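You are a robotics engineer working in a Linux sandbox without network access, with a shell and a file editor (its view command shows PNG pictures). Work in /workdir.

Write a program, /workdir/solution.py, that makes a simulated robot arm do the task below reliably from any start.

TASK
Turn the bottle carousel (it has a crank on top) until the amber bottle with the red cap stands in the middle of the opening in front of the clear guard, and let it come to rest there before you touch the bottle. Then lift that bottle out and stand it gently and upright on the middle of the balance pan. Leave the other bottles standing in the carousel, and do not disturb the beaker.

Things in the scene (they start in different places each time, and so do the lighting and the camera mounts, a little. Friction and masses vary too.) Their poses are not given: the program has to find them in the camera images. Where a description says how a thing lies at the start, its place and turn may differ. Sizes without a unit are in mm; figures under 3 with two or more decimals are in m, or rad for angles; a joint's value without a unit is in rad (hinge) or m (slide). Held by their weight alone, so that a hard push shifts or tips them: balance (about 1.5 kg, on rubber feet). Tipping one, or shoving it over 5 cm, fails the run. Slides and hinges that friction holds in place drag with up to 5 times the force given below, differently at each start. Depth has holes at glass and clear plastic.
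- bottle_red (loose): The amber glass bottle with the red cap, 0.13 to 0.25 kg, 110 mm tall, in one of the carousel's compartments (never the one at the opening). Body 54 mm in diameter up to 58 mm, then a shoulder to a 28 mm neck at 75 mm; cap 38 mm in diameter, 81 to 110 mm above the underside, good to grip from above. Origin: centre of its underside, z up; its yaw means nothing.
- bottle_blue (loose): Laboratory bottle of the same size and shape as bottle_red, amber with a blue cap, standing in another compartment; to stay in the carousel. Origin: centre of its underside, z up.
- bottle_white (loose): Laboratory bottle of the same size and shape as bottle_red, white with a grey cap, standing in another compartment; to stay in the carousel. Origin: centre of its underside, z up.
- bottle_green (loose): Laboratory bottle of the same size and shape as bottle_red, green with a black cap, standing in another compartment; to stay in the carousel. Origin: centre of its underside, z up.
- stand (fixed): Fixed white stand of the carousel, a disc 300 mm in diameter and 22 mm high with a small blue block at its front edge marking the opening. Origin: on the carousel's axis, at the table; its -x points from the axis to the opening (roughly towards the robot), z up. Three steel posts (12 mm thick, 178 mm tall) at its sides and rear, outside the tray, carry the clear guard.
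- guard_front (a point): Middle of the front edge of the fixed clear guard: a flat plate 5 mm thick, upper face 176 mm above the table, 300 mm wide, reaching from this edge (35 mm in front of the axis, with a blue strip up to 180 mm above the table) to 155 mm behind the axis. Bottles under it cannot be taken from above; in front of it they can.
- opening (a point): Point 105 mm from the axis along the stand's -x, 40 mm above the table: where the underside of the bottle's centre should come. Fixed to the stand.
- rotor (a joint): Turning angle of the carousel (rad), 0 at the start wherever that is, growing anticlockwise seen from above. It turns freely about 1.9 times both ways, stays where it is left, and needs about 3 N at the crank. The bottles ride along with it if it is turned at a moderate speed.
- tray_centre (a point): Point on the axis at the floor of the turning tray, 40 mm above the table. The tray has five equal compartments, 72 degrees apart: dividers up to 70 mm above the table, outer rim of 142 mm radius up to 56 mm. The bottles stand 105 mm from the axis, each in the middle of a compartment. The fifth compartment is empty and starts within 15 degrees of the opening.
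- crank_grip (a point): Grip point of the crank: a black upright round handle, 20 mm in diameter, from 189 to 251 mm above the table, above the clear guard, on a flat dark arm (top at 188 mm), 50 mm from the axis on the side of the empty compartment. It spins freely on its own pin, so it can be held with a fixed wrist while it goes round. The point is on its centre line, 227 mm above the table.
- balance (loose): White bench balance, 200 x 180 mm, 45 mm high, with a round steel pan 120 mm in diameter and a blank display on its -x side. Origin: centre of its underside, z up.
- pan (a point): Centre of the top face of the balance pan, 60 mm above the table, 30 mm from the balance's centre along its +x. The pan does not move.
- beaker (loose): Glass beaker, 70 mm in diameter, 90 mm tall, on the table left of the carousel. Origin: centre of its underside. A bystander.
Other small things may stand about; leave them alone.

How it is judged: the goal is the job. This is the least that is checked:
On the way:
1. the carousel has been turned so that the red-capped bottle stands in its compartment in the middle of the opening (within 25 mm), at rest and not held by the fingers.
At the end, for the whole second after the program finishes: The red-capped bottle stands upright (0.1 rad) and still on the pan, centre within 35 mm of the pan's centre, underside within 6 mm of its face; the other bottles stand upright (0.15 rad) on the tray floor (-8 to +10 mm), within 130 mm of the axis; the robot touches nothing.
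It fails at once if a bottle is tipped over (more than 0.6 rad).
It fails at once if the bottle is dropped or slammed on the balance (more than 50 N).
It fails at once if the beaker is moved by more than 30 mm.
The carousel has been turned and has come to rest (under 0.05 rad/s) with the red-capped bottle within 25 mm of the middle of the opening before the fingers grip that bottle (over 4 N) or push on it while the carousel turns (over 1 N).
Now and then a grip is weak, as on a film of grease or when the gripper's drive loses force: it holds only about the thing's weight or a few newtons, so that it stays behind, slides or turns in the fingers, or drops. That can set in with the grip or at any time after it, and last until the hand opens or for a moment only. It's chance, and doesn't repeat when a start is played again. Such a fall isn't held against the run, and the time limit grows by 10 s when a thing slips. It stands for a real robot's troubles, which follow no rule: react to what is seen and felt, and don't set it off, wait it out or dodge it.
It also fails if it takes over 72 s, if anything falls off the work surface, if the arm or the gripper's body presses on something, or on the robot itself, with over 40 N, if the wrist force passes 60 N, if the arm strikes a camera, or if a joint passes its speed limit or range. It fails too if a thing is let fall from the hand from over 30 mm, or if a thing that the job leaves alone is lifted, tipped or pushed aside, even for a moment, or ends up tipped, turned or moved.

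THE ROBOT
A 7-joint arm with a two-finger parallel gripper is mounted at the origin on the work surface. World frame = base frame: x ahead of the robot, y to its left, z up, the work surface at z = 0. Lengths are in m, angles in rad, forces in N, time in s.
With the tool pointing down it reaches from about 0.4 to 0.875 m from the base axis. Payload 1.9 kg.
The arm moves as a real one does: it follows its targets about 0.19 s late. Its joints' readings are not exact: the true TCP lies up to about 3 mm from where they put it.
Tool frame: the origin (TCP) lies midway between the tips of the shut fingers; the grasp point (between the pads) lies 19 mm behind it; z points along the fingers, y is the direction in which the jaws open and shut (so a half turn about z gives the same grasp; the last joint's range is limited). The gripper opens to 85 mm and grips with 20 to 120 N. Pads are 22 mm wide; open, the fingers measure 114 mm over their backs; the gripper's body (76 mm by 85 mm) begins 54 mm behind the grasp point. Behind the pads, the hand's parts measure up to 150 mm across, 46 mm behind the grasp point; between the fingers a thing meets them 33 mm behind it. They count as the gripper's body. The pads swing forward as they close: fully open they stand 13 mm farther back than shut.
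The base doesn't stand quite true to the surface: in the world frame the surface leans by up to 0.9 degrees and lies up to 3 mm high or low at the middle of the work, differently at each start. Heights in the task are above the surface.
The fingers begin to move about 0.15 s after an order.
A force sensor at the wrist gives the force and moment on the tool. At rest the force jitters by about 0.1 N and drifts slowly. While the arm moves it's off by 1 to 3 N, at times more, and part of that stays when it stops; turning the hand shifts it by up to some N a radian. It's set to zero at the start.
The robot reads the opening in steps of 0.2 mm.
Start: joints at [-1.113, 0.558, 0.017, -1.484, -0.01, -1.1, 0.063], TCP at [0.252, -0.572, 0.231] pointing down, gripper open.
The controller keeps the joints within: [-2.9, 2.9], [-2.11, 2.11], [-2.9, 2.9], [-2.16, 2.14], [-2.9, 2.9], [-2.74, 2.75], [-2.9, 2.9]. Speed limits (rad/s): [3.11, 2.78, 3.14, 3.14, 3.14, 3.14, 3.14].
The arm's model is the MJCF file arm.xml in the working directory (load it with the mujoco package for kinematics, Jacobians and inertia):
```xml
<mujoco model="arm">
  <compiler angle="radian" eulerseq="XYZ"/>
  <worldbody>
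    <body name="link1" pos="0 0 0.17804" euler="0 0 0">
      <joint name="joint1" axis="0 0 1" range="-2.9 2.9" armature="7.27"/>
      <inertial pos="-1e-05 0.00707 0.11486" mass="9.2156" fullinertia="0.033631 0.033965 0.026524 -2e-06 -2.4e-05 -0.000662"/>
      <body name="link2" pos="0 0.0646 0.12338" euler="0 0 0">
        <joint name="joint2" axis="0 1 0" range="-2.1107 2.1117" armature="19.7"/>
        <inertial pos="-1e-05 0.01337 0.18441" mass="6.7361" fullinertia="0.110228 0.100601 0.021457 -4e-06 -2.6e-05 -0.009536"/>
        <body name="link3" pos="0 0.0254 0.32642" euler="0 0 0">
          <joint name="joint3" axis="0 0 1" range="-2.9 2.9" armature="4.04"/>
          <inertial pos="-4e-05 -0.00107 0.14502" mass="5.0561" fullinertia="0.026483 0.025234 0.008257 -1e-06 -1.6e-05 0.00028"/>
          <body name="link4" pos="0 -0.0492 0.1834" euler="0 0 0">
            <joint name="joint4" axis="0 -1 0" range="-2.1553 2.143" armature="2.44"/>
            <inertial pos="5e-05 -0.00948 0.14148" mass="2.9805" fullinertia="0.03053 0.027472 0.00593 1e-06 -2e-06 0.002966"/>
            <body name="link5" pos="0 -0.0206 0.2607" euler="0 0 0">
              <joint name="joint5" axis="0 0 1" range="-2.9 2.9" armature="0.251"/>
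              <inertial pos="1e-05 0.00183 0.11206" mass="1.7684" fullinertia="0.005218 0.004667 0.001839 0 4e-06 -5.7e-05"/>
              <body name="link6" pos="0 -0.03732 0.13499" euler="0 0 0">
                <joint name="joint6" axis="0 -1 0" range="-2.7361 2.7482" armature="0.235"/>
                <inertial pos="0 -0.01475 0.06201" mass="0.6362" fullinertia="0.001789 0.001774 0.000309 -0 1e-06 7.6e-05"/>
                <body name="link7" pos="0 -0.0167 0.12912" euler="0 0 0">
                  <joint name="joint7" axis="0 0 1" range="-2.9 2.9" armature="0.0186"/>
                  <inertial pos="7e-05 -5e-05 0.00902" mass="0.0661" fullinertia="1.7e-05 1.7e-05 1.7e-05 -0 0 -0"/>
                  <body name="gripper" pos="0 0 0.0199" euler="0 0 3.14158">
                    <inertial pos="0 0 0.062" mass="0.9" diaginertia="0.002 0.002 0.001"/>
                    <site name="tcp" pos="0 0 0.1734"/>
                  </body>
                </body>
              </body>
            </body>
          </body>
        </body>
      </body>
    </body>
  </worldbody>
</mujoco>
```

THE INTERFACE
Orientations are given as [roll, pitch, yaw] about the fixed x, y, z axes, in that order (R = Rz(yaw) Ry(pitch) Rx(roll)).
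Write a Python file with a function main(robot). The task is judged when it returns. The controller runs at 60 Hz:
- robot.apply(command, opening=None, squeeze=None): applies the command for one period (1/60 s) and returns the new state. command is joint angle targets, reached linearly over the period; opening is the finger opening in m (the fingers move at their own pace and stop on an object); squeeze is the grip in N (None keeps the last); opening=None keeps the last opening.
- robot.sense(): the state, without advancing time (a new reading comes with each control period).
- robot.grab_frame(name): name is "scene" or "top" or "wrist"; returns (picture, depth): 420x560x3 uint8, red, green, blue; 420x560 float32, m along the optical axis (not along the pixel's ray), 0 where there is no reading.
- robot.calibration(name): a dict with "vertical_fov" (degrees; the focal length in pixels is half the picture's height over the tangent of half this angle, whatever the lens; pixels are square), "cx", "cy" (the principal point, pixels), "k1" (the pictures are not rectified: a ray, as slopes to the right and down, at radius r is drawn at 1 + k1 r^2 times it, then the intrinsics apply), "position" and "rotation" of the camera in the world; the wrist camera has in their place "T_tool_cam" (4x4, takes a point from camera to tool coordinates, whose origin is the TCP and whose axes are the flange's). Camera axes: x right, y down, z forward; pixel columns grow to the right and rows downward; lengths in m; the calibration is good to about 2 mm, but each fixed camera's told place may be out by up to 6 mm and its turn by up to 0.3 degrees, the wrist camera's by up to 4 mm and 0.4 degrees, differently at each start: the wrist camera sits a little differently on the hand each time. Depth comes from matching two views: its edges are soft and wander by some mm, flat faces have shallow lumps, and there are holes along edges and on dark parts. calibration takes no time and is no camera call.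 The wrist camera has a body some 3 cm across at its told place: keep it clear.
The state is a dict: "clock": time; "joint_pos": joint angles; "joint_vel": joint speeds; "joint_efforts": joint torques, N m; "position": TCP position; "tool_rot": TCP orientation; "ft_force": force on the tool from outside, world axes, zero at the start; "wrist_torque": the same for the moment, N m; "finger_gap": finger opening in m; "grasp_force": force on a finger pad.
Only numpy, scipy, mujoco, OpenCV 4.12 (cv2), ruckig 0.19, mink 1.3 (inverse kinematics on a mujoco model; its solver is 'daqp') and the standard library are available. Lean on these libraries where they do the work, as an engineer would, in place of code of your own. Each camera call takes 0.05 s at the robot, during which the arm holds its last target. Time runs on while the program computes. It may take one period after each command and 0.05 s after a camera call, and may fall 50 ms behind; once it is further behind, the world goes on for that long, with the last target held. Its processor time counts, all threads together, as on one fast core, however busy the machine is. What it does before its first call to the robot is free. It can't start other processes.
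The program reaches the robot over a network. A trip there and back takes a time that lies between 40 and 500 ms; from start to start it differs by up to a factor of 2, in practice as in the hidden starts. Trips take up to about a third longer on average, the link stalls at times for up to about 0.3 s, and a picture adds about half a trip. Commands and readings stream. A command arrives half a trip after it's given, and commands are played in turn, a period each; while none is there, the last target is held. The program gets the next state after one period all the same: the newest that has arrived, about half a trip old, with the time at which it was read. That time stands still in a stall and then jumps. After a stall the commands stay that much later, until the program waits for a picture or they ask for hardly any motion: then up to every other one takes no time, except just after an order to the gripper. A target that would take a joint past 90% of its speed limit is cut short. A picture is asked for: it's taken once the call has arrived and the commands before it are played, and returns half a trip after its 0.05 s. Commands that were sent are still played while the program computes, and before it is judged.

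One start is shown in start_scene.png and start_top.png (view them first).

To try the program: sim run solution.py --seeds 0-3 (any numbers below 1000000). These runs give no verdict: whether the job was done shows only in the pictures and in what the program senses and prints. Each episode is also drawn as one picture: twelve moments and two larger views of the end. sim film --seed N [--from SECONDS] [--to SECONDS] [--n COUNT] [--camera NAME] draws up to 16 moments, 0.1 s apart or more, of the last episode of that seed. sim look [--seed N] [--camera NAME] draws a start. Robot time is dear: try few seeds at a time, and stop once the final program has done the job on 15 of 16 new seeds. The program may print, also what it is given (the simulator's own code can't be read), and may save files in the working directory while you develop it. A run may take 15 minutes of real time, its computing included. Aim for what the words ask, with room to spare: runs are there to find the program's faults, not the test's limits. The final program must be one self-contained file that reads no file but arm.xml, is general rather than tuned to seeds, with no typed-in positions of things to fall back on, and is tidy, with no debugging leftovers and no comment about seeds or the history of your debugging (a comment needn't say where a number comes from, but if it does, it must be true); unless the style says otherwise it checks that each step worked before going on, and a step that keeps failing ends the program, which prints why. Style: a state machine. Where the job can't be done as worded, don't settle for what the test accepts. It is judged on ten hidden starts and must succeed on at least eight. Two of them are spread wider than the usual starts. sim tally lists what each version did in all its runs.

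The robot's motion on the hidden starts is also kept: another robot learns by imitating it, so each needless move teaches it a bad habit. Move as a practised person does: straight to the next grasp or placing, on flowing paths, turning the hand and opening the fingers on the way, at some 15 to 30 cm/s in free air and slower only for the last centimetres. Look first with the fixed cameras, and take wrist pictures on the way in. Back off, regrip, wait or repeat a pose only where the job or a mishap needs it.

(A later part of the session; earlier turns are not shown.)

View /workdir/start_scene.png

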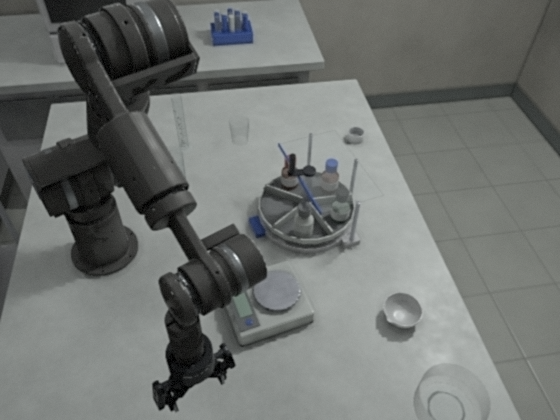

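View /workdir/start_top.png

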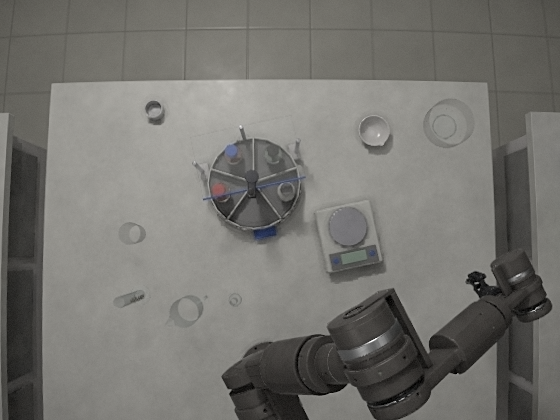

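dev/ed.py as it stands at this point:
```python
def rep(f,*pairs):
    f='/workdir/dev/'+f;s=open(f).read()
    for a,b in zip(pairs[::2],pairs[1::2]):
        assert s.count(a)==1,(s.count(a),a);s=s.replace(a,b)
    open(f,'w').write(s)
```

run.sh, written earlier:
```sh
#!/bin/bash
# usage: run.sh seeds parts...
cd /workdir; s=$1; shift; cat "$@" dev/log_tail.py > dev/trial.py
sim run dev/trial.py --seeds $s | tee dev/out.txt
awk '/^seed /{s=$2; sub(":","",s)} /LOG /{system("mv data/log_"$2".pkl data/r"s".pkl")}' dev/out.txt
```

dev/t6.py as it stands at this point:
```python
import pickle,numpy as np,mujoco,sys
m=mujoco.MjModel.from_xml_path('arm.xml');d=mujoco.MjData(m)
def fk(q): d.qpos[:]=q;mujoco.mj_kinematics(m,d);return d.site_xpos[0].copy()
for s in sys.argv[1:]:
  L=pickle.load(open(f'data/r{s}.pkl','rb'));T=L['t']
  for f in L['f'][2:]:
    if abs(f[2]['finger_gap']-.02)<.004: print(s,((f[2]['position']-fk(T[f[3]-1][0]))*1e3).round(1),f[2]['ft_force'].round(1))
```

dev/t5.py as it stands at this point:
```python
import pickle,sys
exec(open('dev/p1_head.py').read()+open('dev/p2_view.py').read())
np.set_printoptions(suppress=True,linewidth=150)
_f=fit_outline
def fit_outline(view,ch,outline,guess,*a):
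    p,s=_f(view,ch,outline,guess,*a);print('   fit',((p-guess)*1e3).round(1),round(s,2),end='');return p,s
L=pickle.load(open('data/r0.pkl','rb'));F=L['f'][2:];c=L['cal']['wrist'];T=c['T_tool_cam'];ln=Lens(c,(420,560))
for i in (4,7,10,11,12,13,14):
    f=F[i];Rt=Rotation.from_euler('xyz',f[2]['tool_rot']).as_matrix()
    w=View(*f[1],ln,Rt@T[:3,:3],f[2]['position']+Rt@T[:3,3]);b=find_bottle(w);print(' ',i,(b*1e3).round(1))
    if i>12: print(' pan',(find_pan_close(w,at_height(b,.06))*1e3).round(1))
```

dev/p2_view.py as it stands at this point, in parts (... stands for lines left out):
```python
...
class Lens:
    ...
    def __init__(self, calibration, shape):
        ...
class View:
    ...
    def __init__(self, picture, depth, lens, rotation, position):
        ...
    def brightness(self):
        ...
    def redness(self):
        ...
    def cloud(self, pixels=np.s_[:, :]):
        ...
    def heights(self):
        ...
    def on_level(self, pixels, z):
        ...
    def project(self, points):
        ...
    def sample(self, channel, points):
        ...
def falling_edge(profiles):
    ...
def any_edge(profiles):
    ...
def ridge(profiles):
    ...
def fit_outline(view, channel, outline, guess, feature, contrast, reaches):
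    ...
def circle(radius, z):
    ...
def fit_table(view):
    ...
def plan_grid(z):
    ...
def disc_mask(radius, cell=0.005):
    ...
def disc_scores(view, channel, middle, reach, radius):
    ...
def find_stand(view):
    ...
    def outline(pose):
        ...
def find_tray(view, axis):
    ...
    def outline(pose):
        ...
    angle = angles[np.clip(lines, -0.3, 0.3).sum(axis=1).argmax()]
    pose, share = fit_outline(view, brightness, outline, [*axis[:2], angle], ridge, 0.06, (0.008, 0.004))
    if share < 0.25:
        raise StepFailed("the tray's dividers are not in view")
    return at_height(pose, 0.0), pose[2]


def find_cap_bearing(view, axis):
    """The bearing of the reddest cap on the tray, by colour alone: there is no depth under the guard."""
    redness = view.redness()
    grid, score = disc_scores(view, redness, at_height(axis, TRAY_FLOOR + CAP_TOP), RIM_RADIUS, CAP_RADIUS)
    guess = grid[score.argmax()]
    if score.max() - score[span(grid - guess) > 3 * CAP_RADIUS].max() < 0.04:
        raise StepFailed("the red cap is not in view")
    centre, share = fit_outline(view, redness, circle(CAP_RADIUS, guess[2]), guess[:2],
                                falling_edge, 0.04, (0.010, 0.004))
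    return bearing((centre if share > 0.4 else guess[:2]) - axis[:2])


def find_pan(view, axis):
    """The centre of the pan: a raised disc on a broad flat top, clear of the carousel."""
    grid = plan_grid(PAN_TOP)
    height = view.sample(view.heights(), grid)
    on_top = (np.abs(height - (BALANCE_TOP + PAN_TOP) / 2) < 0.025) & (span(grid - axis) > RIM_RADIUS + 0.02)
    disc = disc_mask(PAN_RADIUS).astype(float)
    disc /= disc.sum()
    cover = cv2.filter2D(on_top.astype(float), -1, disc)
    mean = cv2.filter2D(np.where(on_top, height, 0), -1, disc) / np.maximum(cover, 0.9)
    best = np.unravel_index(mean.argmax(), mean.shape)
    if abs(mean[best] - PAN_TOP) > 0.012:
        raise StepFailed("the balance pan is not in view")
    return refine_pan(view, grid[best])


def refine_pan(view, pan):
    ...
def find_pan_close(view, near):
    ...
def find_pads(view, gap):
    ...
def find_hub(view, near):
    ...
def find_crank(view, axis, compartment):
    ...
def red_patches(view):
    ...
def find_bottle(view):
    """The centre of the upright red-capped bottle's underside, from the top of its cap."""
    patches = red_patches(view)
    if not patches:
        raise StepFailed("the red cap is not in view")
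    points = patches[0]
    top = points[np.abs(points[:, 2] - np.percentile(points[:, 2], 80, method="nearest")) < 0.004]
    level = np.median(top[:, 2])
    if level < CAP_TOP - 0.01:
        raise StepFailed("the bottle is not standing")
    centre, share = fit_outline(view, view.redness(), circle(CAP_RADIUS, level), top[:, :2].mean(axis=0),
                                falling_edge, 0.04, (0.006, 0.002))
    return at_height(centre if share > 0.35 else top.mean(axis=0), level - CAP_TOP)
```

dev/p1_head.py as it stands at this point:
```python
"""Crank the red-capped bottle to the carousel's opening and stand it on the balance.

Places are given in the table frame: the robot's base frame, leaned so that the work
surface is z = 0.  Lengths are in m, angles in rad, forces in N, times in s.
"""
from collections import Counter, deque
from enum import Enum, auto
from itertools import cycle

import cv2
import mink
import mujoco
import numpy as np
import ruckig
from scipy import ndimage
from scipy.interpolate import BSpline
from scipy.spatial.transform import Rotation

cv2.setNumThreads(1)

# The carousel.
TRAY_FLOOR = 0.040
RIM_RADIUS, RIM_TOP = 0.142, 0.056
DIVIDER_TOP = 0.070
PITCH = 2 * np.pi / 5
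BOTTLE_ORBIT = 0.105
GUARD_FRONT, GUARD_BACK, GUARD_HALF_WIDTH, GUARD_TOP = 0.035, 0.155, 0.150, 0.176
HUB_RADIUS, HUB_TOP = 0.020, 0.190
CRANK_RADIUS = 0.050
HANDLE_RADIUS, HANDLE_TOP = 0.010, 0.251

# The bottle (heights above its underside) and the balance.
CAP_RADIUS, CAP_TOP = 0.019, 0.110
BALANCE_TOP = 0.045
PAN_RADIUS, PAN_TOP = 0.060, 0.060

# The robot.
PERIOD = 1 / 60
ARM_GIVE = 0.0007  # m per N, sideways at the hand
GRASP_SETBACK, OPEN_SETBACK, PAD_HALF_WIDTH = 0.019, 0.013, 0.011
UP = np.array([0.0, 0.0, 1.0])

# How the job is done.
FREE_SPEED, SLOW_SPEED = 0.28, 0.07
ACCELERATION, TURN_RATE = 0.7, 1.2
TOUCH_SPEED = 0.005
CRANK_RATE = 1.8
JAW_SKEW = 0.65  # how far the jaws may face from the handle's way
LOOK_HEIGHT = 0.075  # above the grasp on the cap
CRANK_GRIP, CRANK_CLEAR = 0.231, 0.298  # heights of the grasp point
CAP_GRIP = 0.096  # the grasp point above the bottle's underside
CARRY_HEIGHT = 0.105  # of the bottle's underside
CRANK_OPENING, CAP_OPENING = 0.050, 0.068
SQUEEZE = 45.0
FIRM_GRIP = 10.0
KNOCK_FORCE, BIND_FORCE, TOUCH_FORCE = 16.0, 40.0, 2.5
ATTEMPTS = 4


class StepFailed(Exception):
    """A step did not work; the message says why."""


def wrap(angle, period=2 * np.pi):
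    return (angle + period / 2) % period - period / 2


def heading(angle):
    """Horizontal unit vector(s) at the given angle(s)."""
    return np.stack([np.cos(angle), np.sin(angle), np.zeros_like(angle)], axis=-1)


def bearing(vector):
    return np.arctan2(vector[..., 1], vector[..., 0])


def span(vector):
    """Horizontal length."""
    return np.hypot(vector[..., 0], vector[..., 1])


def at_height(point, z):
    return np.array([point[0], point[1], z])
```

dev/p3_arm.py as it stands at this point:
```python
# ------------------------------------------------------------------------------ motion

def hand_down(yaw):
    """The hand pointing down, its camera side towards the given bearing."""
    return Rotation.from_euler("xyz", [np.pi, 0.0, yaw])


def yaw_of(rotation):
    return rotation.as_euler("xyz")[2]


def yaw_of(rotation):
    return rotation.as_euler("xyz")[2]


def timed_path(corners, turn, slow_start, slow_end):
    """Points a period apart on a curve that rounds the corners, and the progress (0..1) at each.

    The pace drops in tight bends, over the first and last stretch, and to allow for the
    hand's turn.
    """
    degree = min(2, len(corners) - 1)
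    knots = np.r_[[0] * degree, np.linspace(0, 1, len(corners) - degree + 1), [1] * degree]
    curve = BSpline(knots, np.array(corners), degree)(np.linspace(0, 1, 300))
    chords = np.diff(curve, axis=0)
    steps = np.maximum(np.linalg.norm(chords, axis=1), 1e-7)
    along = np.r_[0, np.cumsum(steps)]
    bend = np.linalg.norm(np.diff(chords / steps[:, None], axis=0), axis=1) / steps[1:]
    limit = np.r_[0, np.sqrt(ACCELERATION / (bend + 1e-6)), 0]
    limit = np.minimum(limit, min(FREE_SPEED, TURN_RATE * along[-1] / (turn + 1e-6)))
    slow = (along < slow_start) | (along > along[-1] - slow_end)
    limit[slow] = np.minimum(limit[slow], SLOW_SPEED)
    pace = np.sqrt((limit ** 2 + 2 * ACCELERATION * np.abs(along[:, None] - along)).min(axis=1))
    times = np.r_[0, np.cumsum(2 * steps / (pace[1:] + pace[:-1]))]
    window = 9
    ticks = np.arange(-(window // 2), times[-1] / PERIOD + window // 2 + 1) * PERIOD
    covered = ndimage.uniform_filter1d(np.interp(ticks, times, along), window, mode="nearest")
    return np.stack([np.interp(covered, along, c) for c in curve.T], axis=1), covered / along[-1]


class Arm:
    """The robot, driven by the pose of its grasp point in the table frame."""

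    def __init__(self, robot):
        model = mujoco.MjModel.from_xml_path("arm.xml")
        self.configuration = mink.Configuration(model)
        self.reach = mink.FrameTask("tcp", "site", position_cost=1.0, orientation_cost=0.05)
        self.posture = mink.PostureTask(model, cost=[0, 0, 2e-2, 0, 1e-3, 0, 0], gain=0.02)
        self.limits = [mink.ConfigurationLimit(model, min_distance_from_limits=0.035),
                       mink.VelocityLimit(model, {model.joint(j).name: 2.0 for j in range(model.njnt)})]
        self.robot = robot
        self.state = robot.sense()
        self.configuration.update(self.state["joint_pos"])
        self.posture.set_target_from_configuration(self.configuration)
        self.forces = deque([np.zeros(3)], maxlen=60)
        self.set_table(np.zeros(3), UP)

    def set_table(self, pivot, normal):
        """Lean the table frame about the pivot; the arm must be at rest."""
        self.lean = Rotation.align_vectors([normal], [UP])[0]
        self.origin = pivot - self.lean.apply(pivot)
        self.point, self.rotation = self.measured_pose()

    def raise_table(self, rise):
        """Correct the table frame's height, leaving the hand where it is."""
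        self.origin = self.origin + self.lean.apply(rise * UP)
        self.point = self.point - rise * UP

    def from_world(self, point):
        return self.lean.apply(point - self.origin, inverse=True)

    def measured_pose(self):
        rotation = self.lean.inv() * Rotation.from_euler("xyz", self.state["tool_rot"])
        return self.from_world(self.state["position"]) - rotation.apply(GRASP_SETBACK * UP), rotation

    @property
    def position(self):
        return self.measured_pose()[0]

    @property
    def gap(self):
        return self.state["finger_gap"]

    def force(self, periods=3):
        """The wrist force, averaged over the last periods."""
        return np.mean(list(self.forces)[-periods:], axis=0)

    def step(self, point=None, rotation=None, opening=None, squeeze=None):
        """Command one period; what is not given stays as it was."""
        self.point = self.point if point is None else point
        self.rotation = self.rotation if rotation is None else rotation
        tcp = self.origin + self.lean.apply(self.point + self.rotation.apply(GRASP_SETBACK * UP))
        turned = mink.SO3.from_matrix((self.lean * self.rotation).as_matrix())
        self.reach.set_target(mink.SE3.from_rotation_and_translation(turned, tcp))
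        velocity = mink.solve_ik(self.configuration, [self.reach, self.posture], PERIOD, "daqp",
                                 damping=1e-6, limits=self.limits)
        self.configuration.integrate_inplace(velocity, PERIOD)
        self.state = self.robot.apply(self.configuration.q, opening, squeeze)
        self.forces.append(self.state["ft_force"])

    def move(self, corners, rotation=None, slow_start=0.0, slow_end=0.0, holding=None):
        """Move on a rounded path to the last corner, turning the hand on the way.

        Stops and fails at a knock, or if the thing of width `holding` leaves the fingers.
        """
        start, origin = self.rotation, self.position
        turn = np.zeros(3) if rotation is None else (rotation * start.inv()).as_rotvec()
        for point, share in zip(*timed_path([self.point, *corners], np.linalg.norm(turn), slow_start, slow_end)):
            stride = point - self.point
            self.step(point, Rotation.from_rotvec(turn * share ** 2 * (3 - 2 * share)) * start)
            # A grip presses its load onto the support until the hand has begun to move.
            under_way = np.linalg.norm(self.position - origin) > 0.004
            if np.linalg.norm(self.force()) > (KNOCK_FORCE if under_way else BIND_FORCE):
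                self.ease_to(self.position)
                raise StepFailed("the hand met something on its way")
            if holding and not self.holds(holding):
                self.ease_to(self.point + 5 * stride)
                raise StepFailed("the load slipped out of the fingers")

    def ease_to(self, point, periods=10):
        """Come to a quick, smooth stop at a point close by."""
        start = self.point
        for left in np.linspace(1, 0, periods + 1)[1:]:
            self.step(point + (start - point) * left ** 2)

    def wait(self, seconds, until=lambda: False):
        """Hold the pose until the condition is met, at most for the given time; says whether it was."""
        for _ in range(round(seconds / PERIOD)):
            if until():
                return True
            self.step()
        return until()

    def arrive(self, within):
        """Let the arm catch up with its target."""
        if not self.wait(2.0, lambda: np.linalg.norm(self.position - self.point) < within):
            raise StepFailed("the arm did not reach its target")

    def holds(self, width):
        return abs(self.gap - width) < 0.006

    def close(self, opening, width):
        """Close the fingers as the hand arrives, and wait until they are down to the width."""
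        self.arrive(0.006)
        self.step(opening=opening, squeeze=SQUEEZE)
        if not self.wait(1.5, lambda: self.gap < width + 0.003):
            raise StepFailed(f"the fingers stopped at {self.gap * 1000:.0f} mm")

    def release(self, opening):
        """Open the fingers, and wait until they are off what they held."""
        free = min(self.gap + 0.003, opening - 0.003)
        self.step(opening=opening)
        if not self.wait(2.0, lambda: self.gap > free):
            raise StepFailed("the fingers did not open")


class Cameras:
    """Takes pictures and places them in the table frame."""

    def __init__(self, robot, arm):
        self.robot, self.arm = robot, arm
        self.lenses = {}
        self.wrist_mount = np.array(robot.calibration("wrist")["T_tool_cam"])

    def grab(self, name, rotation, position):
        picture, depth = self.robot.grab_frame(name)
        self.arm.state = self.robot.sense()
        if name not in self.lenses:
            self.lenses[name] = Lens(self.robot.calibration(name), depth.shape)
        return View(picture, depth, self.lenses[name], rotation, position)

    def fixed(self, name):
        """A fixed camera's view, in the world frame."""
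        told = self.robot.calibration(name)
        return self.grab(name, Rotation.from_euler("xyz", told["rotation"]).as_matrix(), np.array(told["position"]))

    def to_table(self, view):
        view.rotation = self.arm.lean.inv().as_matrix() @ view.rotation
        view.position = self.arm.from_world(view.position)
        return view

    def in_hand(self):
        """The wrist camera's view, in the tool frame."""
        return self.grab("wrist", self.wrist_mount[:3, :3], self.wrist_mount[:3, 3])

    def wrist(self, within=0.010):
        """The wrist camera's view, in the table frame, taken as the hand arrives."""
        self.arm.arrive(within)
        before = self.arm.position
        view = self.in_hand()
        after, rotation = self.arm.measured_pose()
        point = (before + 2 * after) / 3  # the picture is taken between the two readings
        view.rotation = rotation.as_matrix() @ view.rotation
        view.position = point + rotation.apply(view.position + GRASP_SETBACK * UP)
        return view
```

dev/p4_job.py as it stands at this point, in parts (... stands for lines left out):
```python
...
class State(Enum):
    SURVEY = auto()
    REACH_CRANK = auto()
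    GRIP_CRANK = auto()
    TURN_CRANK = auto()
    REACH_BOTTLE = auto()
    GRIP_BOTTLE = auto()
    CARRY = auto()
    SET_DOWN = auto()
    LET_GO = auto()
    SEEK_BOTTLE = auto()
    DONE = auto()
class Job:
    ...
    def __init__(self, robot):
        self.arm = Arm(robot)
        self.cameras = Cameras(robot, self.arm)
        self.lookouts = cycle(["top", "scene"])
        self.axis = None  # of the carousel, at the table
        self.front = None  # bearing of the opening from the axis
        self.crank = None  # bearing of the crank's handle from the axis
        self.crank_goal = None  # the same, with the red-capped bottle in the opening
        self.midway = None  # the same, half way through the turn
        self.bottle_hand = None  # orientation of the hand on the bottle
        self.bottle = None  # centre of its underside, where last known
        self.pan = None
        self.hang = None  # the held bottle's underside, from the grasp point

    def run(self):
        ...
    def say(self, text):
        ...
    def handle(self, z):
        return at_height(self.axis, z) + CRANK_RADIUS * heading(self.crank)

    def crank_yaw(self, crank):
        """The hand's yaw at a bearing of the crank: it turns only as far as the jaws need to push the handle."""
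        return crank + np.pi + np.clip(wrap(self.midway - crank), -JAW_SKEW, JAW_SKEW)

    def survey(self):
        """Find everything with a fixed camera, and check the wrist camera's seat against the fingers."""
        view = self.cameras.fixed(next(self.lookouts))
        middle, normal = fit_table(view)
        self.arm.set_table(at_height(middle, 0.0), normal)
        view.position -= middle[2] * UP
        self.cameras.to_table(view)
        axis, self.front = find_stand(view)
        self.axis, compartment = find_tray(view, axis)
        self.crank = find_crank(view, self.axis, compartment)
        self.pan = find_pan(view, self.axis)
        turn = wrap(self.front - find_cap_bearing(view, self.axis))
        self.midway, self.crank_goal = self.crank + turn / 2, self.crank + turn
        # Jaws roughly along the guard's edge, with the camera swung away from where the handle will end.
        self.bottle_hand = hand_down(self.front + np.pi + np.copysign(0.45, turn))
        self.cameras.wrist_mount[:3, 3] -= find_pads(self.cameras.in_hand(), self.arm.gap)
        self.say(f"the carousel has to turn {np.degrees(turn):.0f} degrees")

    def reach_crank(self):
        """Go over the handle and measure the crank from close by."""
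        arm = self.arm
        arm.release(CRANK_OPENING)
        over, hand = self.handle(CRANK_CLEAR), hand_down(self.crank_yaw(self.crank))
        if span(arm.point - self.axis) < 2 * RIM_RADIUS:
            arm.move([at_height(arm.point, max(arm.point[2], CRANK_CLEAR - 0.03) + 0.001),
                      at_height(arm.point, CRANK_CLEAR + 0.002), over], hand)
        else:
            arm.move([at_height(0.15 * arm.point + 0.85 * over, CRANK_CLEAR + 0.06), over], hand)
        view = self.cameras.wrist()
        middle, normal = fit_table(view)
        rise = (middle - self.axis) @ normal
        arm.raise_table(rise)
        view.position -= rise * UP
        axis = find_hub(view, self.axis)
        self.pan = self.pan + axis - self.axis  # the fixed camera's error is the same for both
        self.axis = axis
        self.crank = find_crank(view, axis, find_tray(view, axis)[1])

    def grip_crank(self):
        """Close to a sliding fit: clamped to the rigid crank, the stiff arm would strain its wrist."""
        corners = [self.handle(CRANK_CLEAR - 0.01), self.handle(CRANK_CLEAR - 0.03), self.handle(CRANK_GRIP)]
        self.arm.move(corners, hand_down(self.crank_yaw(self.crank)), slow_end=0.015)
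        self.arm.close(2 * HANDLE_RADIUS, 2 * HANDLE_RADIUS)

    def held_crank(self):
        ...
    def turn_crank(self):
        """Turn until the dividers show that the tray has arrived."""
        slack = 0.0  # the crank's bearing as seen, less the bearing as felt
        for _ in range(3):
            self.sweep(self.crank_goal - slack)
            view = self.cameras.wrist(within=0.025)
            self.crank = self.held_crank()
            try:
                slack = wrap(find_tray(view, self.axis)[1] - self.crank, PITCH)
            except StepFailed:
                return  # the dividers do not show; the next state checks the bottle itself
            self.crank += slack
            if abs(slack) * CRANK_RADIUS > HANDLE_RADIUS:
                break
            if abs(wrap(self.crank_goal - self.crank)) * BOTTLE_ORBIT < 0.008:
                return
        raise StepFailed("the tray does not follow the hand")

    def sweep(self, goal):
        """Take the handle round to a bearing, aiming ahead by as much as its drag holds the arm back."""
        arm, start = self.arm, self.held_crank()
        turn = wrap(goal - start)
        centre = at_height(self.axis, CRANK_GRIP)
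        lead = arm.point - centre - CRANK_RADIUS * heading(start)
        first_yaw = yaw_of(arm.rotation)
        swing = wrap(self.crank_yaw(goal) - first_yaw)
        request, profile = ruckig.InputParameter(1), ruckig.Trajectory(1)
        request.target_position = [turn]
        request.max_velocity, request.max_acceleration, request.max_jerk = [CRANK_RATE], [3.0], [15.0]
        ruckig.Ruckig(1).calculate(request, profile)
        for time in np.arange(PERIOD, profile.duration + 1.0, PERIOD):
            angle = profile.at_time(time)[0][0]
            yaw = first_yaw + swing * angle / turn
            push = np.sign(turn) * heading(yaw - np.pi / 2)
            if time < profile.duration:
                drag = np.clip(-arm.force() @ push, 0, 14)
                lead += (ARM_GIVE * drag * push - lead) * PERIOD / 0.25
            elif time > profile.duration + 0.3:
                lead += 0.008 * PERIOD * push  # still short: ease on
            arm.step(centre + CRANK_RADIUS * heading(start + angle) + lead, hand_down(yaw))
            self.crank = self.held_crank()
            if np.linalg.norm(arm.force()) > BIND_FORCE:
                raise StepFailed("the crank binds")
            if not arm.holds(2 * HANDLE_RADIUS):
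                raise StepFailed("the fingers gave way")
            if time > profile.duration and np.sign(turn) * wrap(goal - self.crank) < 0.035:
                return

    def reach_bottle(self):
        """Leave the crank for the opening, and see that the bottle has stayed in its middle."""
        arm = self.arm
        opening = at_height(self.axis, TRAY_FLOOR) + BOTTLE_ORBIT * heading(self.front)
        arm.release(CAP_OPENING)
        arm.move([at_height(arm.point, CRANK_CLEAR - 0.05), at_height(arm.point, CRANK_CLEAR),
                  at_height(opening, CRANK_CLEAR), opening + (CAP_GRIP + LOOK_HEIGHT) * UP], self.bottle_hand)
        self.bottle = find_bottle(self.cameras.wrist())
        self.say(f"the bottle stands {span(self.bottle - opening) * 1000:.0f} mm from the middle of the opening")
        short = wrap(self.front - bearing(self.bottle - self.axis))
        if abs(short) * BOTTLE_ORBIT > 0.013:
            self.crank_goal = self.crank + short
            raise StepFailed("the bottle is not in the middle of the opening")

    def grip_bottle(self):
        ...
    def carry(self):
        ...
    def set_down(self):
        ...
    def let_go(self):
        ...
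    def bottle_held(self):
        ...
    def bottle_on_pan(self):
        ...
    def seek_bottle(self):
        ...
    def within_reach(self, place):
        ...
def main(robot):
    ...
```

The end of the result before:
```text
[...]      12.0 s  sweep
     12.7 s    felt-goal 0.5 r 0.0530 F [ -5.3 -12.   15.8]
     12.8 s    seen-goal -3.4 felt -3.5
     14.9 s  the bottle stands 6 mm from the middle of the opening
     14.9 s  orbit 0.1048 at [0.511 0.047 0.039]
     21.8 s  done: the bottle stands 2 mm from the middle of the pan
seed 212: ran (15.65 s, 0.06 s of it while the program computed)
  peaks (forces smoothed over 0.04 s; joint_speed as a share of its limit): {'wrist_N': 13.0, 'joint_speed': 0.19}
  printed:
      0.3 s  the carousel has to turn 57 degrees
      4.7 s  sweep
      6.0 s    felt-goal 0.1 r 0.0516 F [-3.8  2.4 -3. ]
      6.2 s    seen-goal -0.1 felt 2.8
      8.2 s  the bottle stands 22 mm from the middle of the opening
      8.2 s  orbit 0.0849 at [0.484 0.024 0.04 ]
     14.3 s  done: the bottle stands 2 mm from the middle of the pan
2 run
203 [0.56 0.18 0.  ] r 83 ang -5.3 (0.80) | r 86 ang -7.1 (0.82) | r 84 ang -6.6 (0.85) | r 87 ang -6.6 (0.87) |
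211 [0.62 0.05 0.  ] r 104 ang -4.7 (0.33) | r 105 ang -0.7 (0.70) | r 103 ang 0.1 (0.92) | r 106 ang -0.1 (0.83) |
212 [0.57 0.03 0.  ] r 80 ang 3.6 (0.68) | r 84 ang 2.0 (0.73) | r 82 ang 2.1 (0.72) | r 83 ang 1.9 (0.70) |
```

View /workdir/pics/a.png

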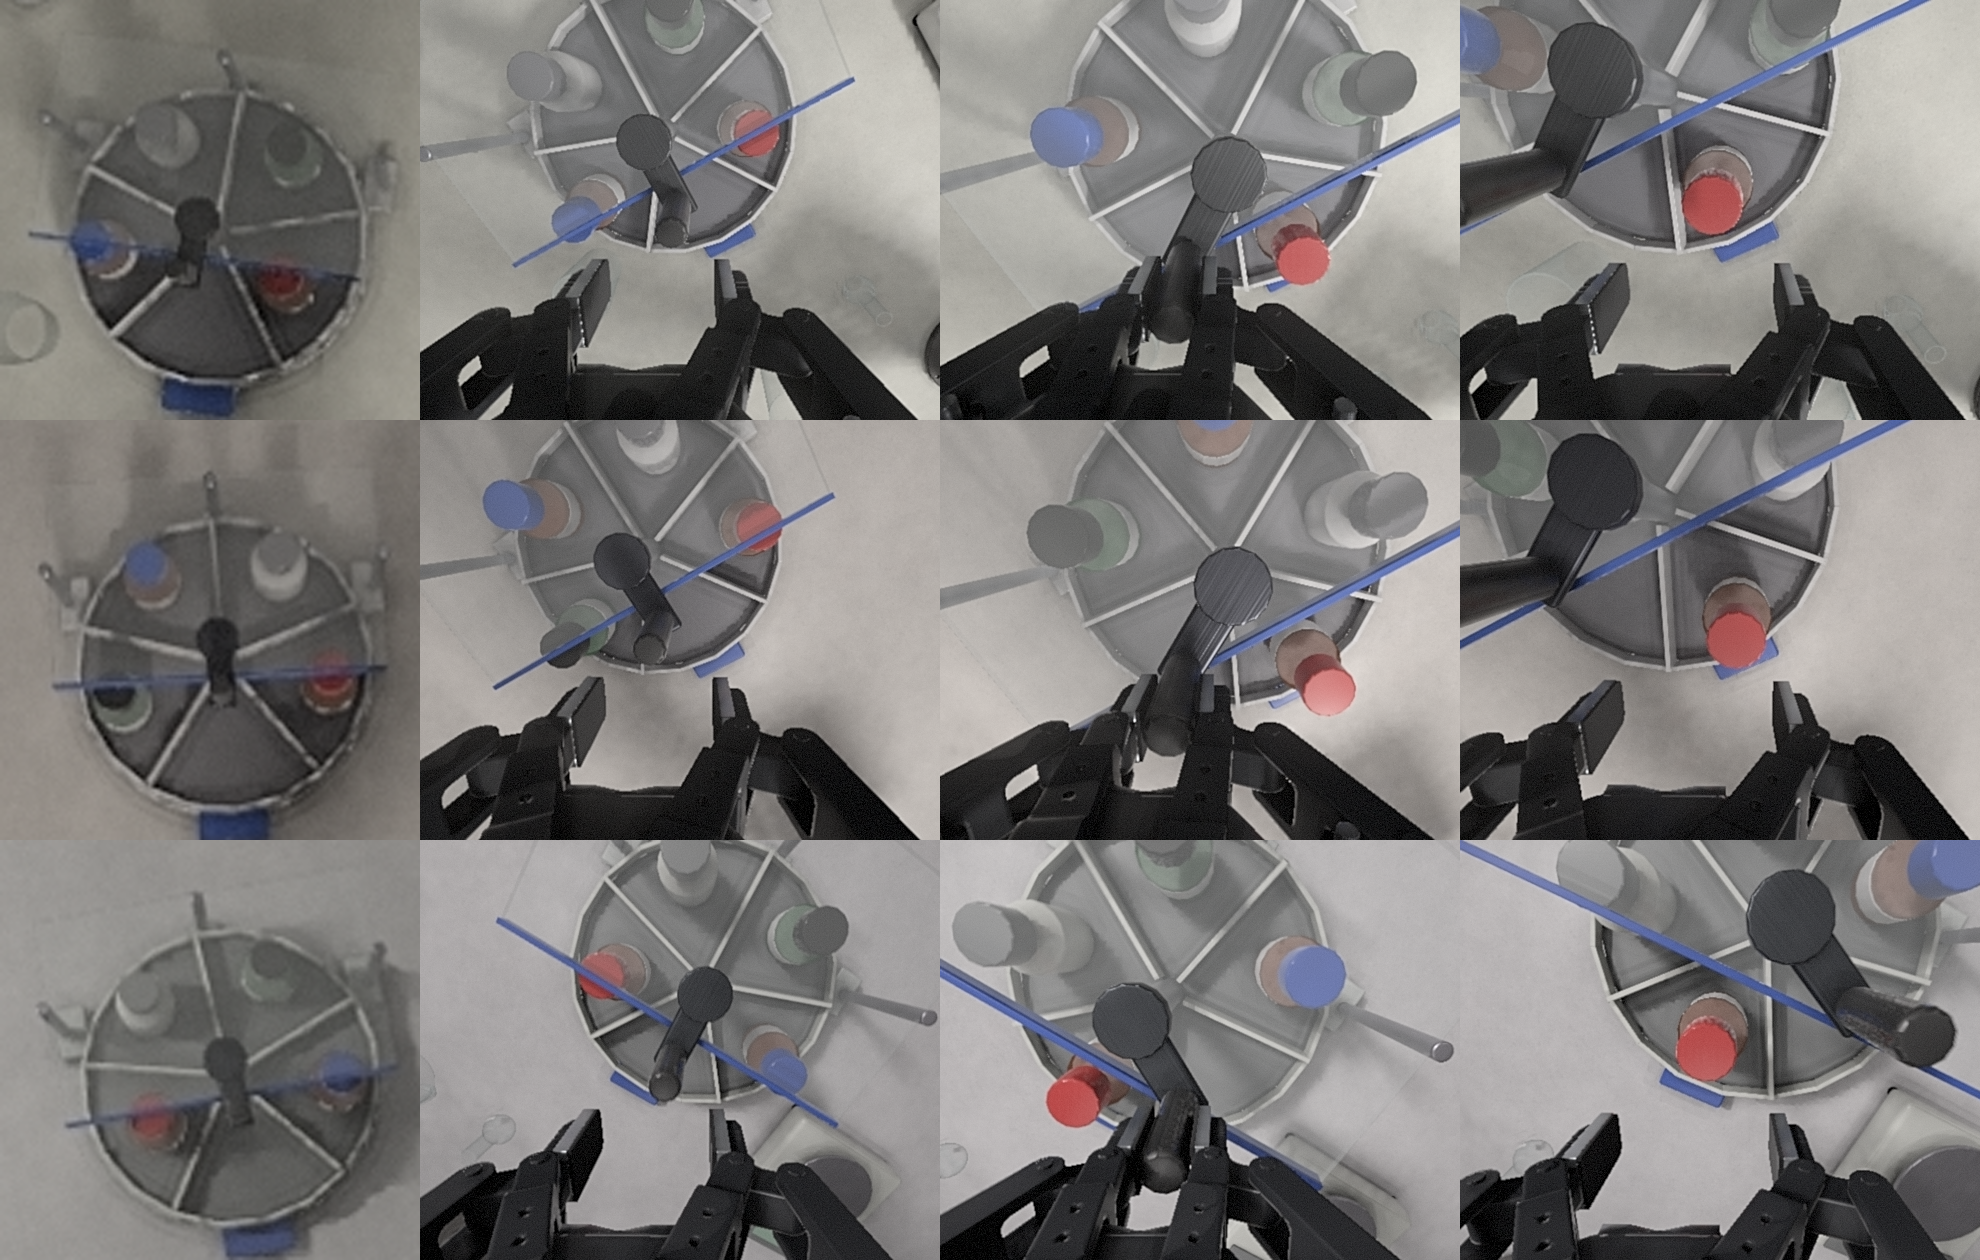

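```bash
cd /workdir; python3 - <<'E'
import pickle,numpy as np,mujoco
m=mujoco.MjModel.from_xml_path('arm.xml');d=mujoco.MjData(m)
def fk(q): d.qpos[:]=q;mujoco.mj_kinematics(m,d);return d.site_xpos[0].copy()
for s in [1,2,3,5,7,8,9,10,101,104,106,203,211,212]:
    L=pickle.load(open(f'data/r{s}.pkl','rb'));T=L['t'];f=L['f'][3];st=T[f[3]+5][3];y=st['tool_rot'][2];n=np.array([-np.sin(y),np.cos(y),0])
    i=next(i for i,x in enumerate(T) if x[3]['finger_gap']<.03);b=np.mean([x[3]['ft_force'] for x in T[i-12:i]],0)
    print(s,'defl %.1f F %.1f debiased %.1f'%((st['position']-fk(T[f[3]-1][0]))@n*1e3,st['ft_force']@n,(st['ft_force']-b)@n),'free-air max %.1f'%max(np.linalg.norm(x[3]['ft_force']) for x in T if x[3]['finger_gap']>.048))
E
cd dev; python3 - <<'E'
from ed import rep
s=open('p2_view.py').read();a=s.index('def find_cap_bearing');b=s.index('def find_pan(')
s=s[:a]+'''def find_cap(view, axis):
    """The top of the reddest cap on the tray, by colour alone: there is no depth under the guard."""
    grid, score = disc_scores(view, view.redness(), at_height(axis, TRAY_FLOOR + CAP_TOP), RIM_RADIUS, CAP_RADIUS)
    cap = grid[score.argmax()]
    if score.max() - score[span(grid - cap) > 3 * CAP_RADIUS].max() < 0.04:
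        raise StepFailed("the red cap is not in view")
    return refine_cap(view, cap, 0.010)


def refine_cap(view, cap, reach):
    """The centre of the red cap's top, moved to fit its edge if enough of that shows."""
    centre, share = fit_outline(view, view.redness(), circle(CAP_RADIUS, cap[2]), cap[:2],
                                falling_edge, 0.04, (reach, reach / 2, 0.002))
    return at_height(centre, cap[2]) if share > 0.4 else cap


'''+s[b:]
a=s.index('    centre, share = fit_outline(view, view.redness(), circle(CAP_RADIUS, level)')
s=s[:a]+'''    return refine_cap(view, at_height(top.mean(axis=0), level), 0.006) - CAP_TOP * UP


'''
open('p2_view.py','w').write(s)
rep('p1_head.py','0.0007','0.0006','UP = np.array([0.0','KNUCKLES = np.array([0.020, 0.075])  # half size of the hand behind the pads, in tool x and y\nCAMERA_RADIUS = 0.022\nUP = np.array([0.0')
rep('p3_arm.py','''    def holds(''','''    def settle(self):
        """Let the arm come to rest."""
        self.wait(0.6, lambda: np.abs(self.state["joint_vel"][:6]).max() < 0.03)

    def holds(''')
rep('p4_job.py',
'        self.bottle_hand = None  # orientation of the hand on the bottle\n',"        self.orbit = None  # the red-capped bottle's distance from the axis\n        self.idle_force = None  # the wrist sensor's reading before the handle is touched\n",
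'''        turn = wrap(self.front - find_cap_bearing(view, self.axis))
        self.midway, self.crank_goal = self.crank + turn / 2, self.crank + turn
        # Jaws roughly along the guard's edge, with the camera swung away from where the handle will end.
        self.bottle_hand = hand_down(self.front + np.pi + np.copysign(0.45, turn))
''','''        self.aim(find_cap(view, self.axis) - self.axis)
        turn = self.crank_goal - self.crank
        self.midway = self.crank + turn / 2
''',
'''    def survey(''','''    def bottle_yaw(self, bottle):
        """The yaw nearest the present one that keeps the hand on the bottle clear of the guard and the handle."""
        swings = np.linspace(-0.45, 0.45, 19)
        yaws = self.front + np.pi + swings
        offset = self.handle(0.0) - bottle
        handle = np.c_[heading(yaws) @ offset, heading(yaws - np.pi / 2) @ offset]
        clearance = np.min([
            span(handle - self.cameras.wrist_mount[:2, 3]) - CAMERA_RADIUS - HANDLE_RADIUS,
            span(np.maximum(np.abs(handle) - KNUCKLES, 0)) - HANDLE_RADIUS,
            self.orbit - GUARD_FRONT - np.abs(heading(swings)[:, :2]) @ KNUCKLES], axis=0)
        turning = np.abs(wrap(yaws - yaw_of(self.arm.rotation)))
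        return yaws[np.argmax(np.minimum(clearance, 0.02) - 0.001 * turning)]

    def aim(self, spoke):
        """Set the crank's goal from the bottle's present place relative to the axis."""
        self.orbit = span(spoke)
        self.crank_goal = self.crank + wrap(self.front - bearing(spoke))

    def spoke(self):
        """The bottle's place relative to the axis, as it rides along with the crank."""
        return self.orbit * heading(self.front + self.crank - self.crank_goal)

    def refine_aim(self, view, axis):
        self.aim(refine_cap(view, at_height(axis + self.spoke(), TRAY_FLOOR + CAP_TOP), 0.014) - axis)

    def off_middle(self):
        return span(self.spoke() - BOTTLE_ORBIT * heading(self.front))

    def in_opening(self, within):
        """Whether the bottle is that near the opening's middle, or as near as turning can bring it."""
        return self.off_middle() < max(within, abs(self.orbit - BOTTLE_ORBIT) + within / 6)

    def survey(''',
'''        self.crank = find_crank(view, axis, find_tray(view, axis)[1])
''','''        self.crank = find_crank(view, axis, find_tray(view, axis)[1])
        self.refine_aim(view, axis)
''','measure the crank from','measure the crank and the cap from',
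'        self.arm.close(2 * HANDLE','        self.idle_force = self.arm.force(30)\n        self.arm.close(2 * HANDLE','-arm.force() @ push','(self.idle_force - arm.force()) @ push',
'Turn until the dividers show that the tray has arrived.','Turn until the wrist camera shows that the bottle has arrived.',
'            view = self.cameras.wrist(within','            self.arm.settle()\n            view = self.cameras.wrist(within',
'slack = wrap(find_tray(view, self.axis)[1] - self.crank, PITCH)','axis, compartment = find_tray(view, self.axis)',
'            self.crank += slack\n','            slack = wrap(compartment - self.crank, PITCH)\n            self.crank += slack\n',
'            if abs(wrap(self.crank_goal - self.crank)) * BOTTLE_ORBIT < 0.008:','            self.refine_aim(view, axis)\n            if self.in_opening(0.009):')
s=open('p4_job.py').read();a=s.index('        opening = at_height(self.axis, TRAY');b=s.index('            raise StepFailed("the bottle is not in the middle')
s=s[:a]+'''        expected = at_height(self.axis + self.spoke(), TRAY_FLOOR)
        arm.release(CAP_OPENING)
        arm.move([at_height(arm.point, CRANK_CLEAR - 0.05), at_height(arm.point, CRANK_CLEAR),
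                  at_height(expected, CRANK_CLEAR), expected + (CAP_GRIP + LOOK_HEIGHT) * UP],
                 hand_down(self.bottle_yaw(expected)))
        self.bottle = find_bottle(self.cameras.wrist())
        self.aim(self.bottle - self.axis)
        self.say(f"the bottle stands {self.off_middle() * 1000:.0f} mm from the middle of the opening "
                 f"and {self.orbit * 1000:.0f} mm from the axis")
        if not self.in_opening(0.015):
'''+s[b:]
open('p4_job.py','w').write(s)
E
cd ..; for s in 1 203 211-212; do dev/run.sh $s dev/p[1234]_*.py dev/spy.py | grep -v -e LOG -e drawn -e orbit; done; python3 dev/plot.py 212
```

View /workdir/pics/p.png

```text
1 defl -8.3 F -14.9 debiased -15.6 free-air max 4.0
2 defl -1.1 F -4.1 debiased -4.2 free-air max 3.0
3 defl -1.3 F -5.1 debiased -4.9 free-air max 3.4
5 defl 5.9 F 11.6 debiased 12.3 free-air max 3.7
7 defl -5.5 F -9.8 debiased -9.7 free-air max 4.0
8 defl 7.0 F 7.5 debiased 8.5 free-air max 5.7
9 defl 5.1 F 8.4 debiased 6.8 free-air max 4.6
10 defl 5.4 F 11.1 debiased 12.0 free-air max 3.8
101 defl -6.4 F -7.2 debiased -6.9 free-air max 4.0
104 defl -6.2 F -7.2 debiased -7.3 free-air max 3.4
106 defl 6.7 F 10.5 debiased 9.3 free-air max 3.8
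203 defl -0.7 F -4.7 debiased -4.8 free-air max 3.1
211 defl -5.4 F -11.4 debiased -11.8 free-air max 3.7
212 defl 0.9 F 5.5 debiased 4.8 free-air max 3.7
seed 1: ran (22.36 s, 0.12 s of it while the program computed)
  peaks (forces smoothed over 0.04 s; joint_speed as a share of its limit): {'wrist_N': 34.25, 'joint_speed': 0.56}
  printed:
      0.4 s  the carousel has to turn -140 degrees
      5.5 s  sweep
      7.7 s    felt-goal 1.4 r 0.0514 F [-13.9  -0.7  14.9]
      8.0 s    seen-goal 2.1 felt 0.7
     10.4 s  the bottle stands 3 mm from the middle of the opening and 104 mm from the axis
     12.8 s  CARRY failed: the load slipped out of the fingers
     21.0 s  done: the bottle stands 2 mm from the middle of the pan
1 run
seed 203: ran (23.37 s, 0.06 s of it while the program computed)
  peaks (forces smoothed over 0.04 s; joint_speed as a share of its limit): {'wrist_N': 14.14, 'joint_speed': 0.23}
  printed:
      0.3 s  the carousel has to turn -55 degrees
      5.7 s  sweep
      7.1 s    felt-goal 1.1 r 0.0502 F [-2.2 -2.6 -3.8]
      7.3 s  sweep
      8.0 s    felt-goal -4.1 r 0.0521 F [-2.8 -4.3 -3.5]
      8.3 s    seen-goal -4.2 felt -7.2
     10.5 s  the bottle stands 22 mm from the middle of the opening and 85 mm from the axis
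     12.9 s  CARRY failed: the load slipped out of the fingers
     22.0 s  done: the bottle stands 2 mm from the middle of the pan
1 run
seed 211: ran (23.38 s, 0.07 s of it while the program computed)
  peaks (forces smoothed over 0.04 s; joint_speed as a share of its limit): {'wrist_N': 21.91, 'joint_speed': 0.18}
  printed:
      0.3 s  the carousel has to turn -63 degrees
      5.1 s  sweep
      6.6 s    felt-goal -1.1 r 0.0542 F [ -4.7 -10.   12.7]
      6.8 s    seen-goal -0.5 felt -2.9
      8.9 s  the bottle stands 18 mm from the middle of the opening and 104 mm from the axis
      8.9 s  REACH_BOTTLE failed: the bottle is not in the middle of the opening
     12.1 s  sweep
     12.8 s    felt-goal 1.0 r 0.0530 F [ -5.8 -11.1  15.5]
     13.1 s    seen-goal -3.7 felt -3.2
     15.2 s  the bottle stands 6 mm from the middle of the opening and 105 mm from the axis
     22.1 s  done: the bottle stands 2 mm from the middle of the pan
seed 212: ran (15.69 s, 0.12 s of it while the program computed)
  peaks (forces smoothed over 0.04 s; joint_speed as a share of its limit): {'wrist_N': 12.86, 'joint_speed': 0.19}
  printed:
      0.3 s  the carousel has to turn 57 degrees
      4.7 s  sweep
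      6.1 s    felt-goal -1.4 r 0.0511 F [-4.7  3.8 -5.1]
      6.3 s    seen-goal 0.3 felt 2.4
      8.4 s  the bottle stands 21 mm from the middle of the opening and 84 mm from the axis
     14.3 s  done: the bottle stands 2 mm from the middle of the pan
2 run
lag 14
```

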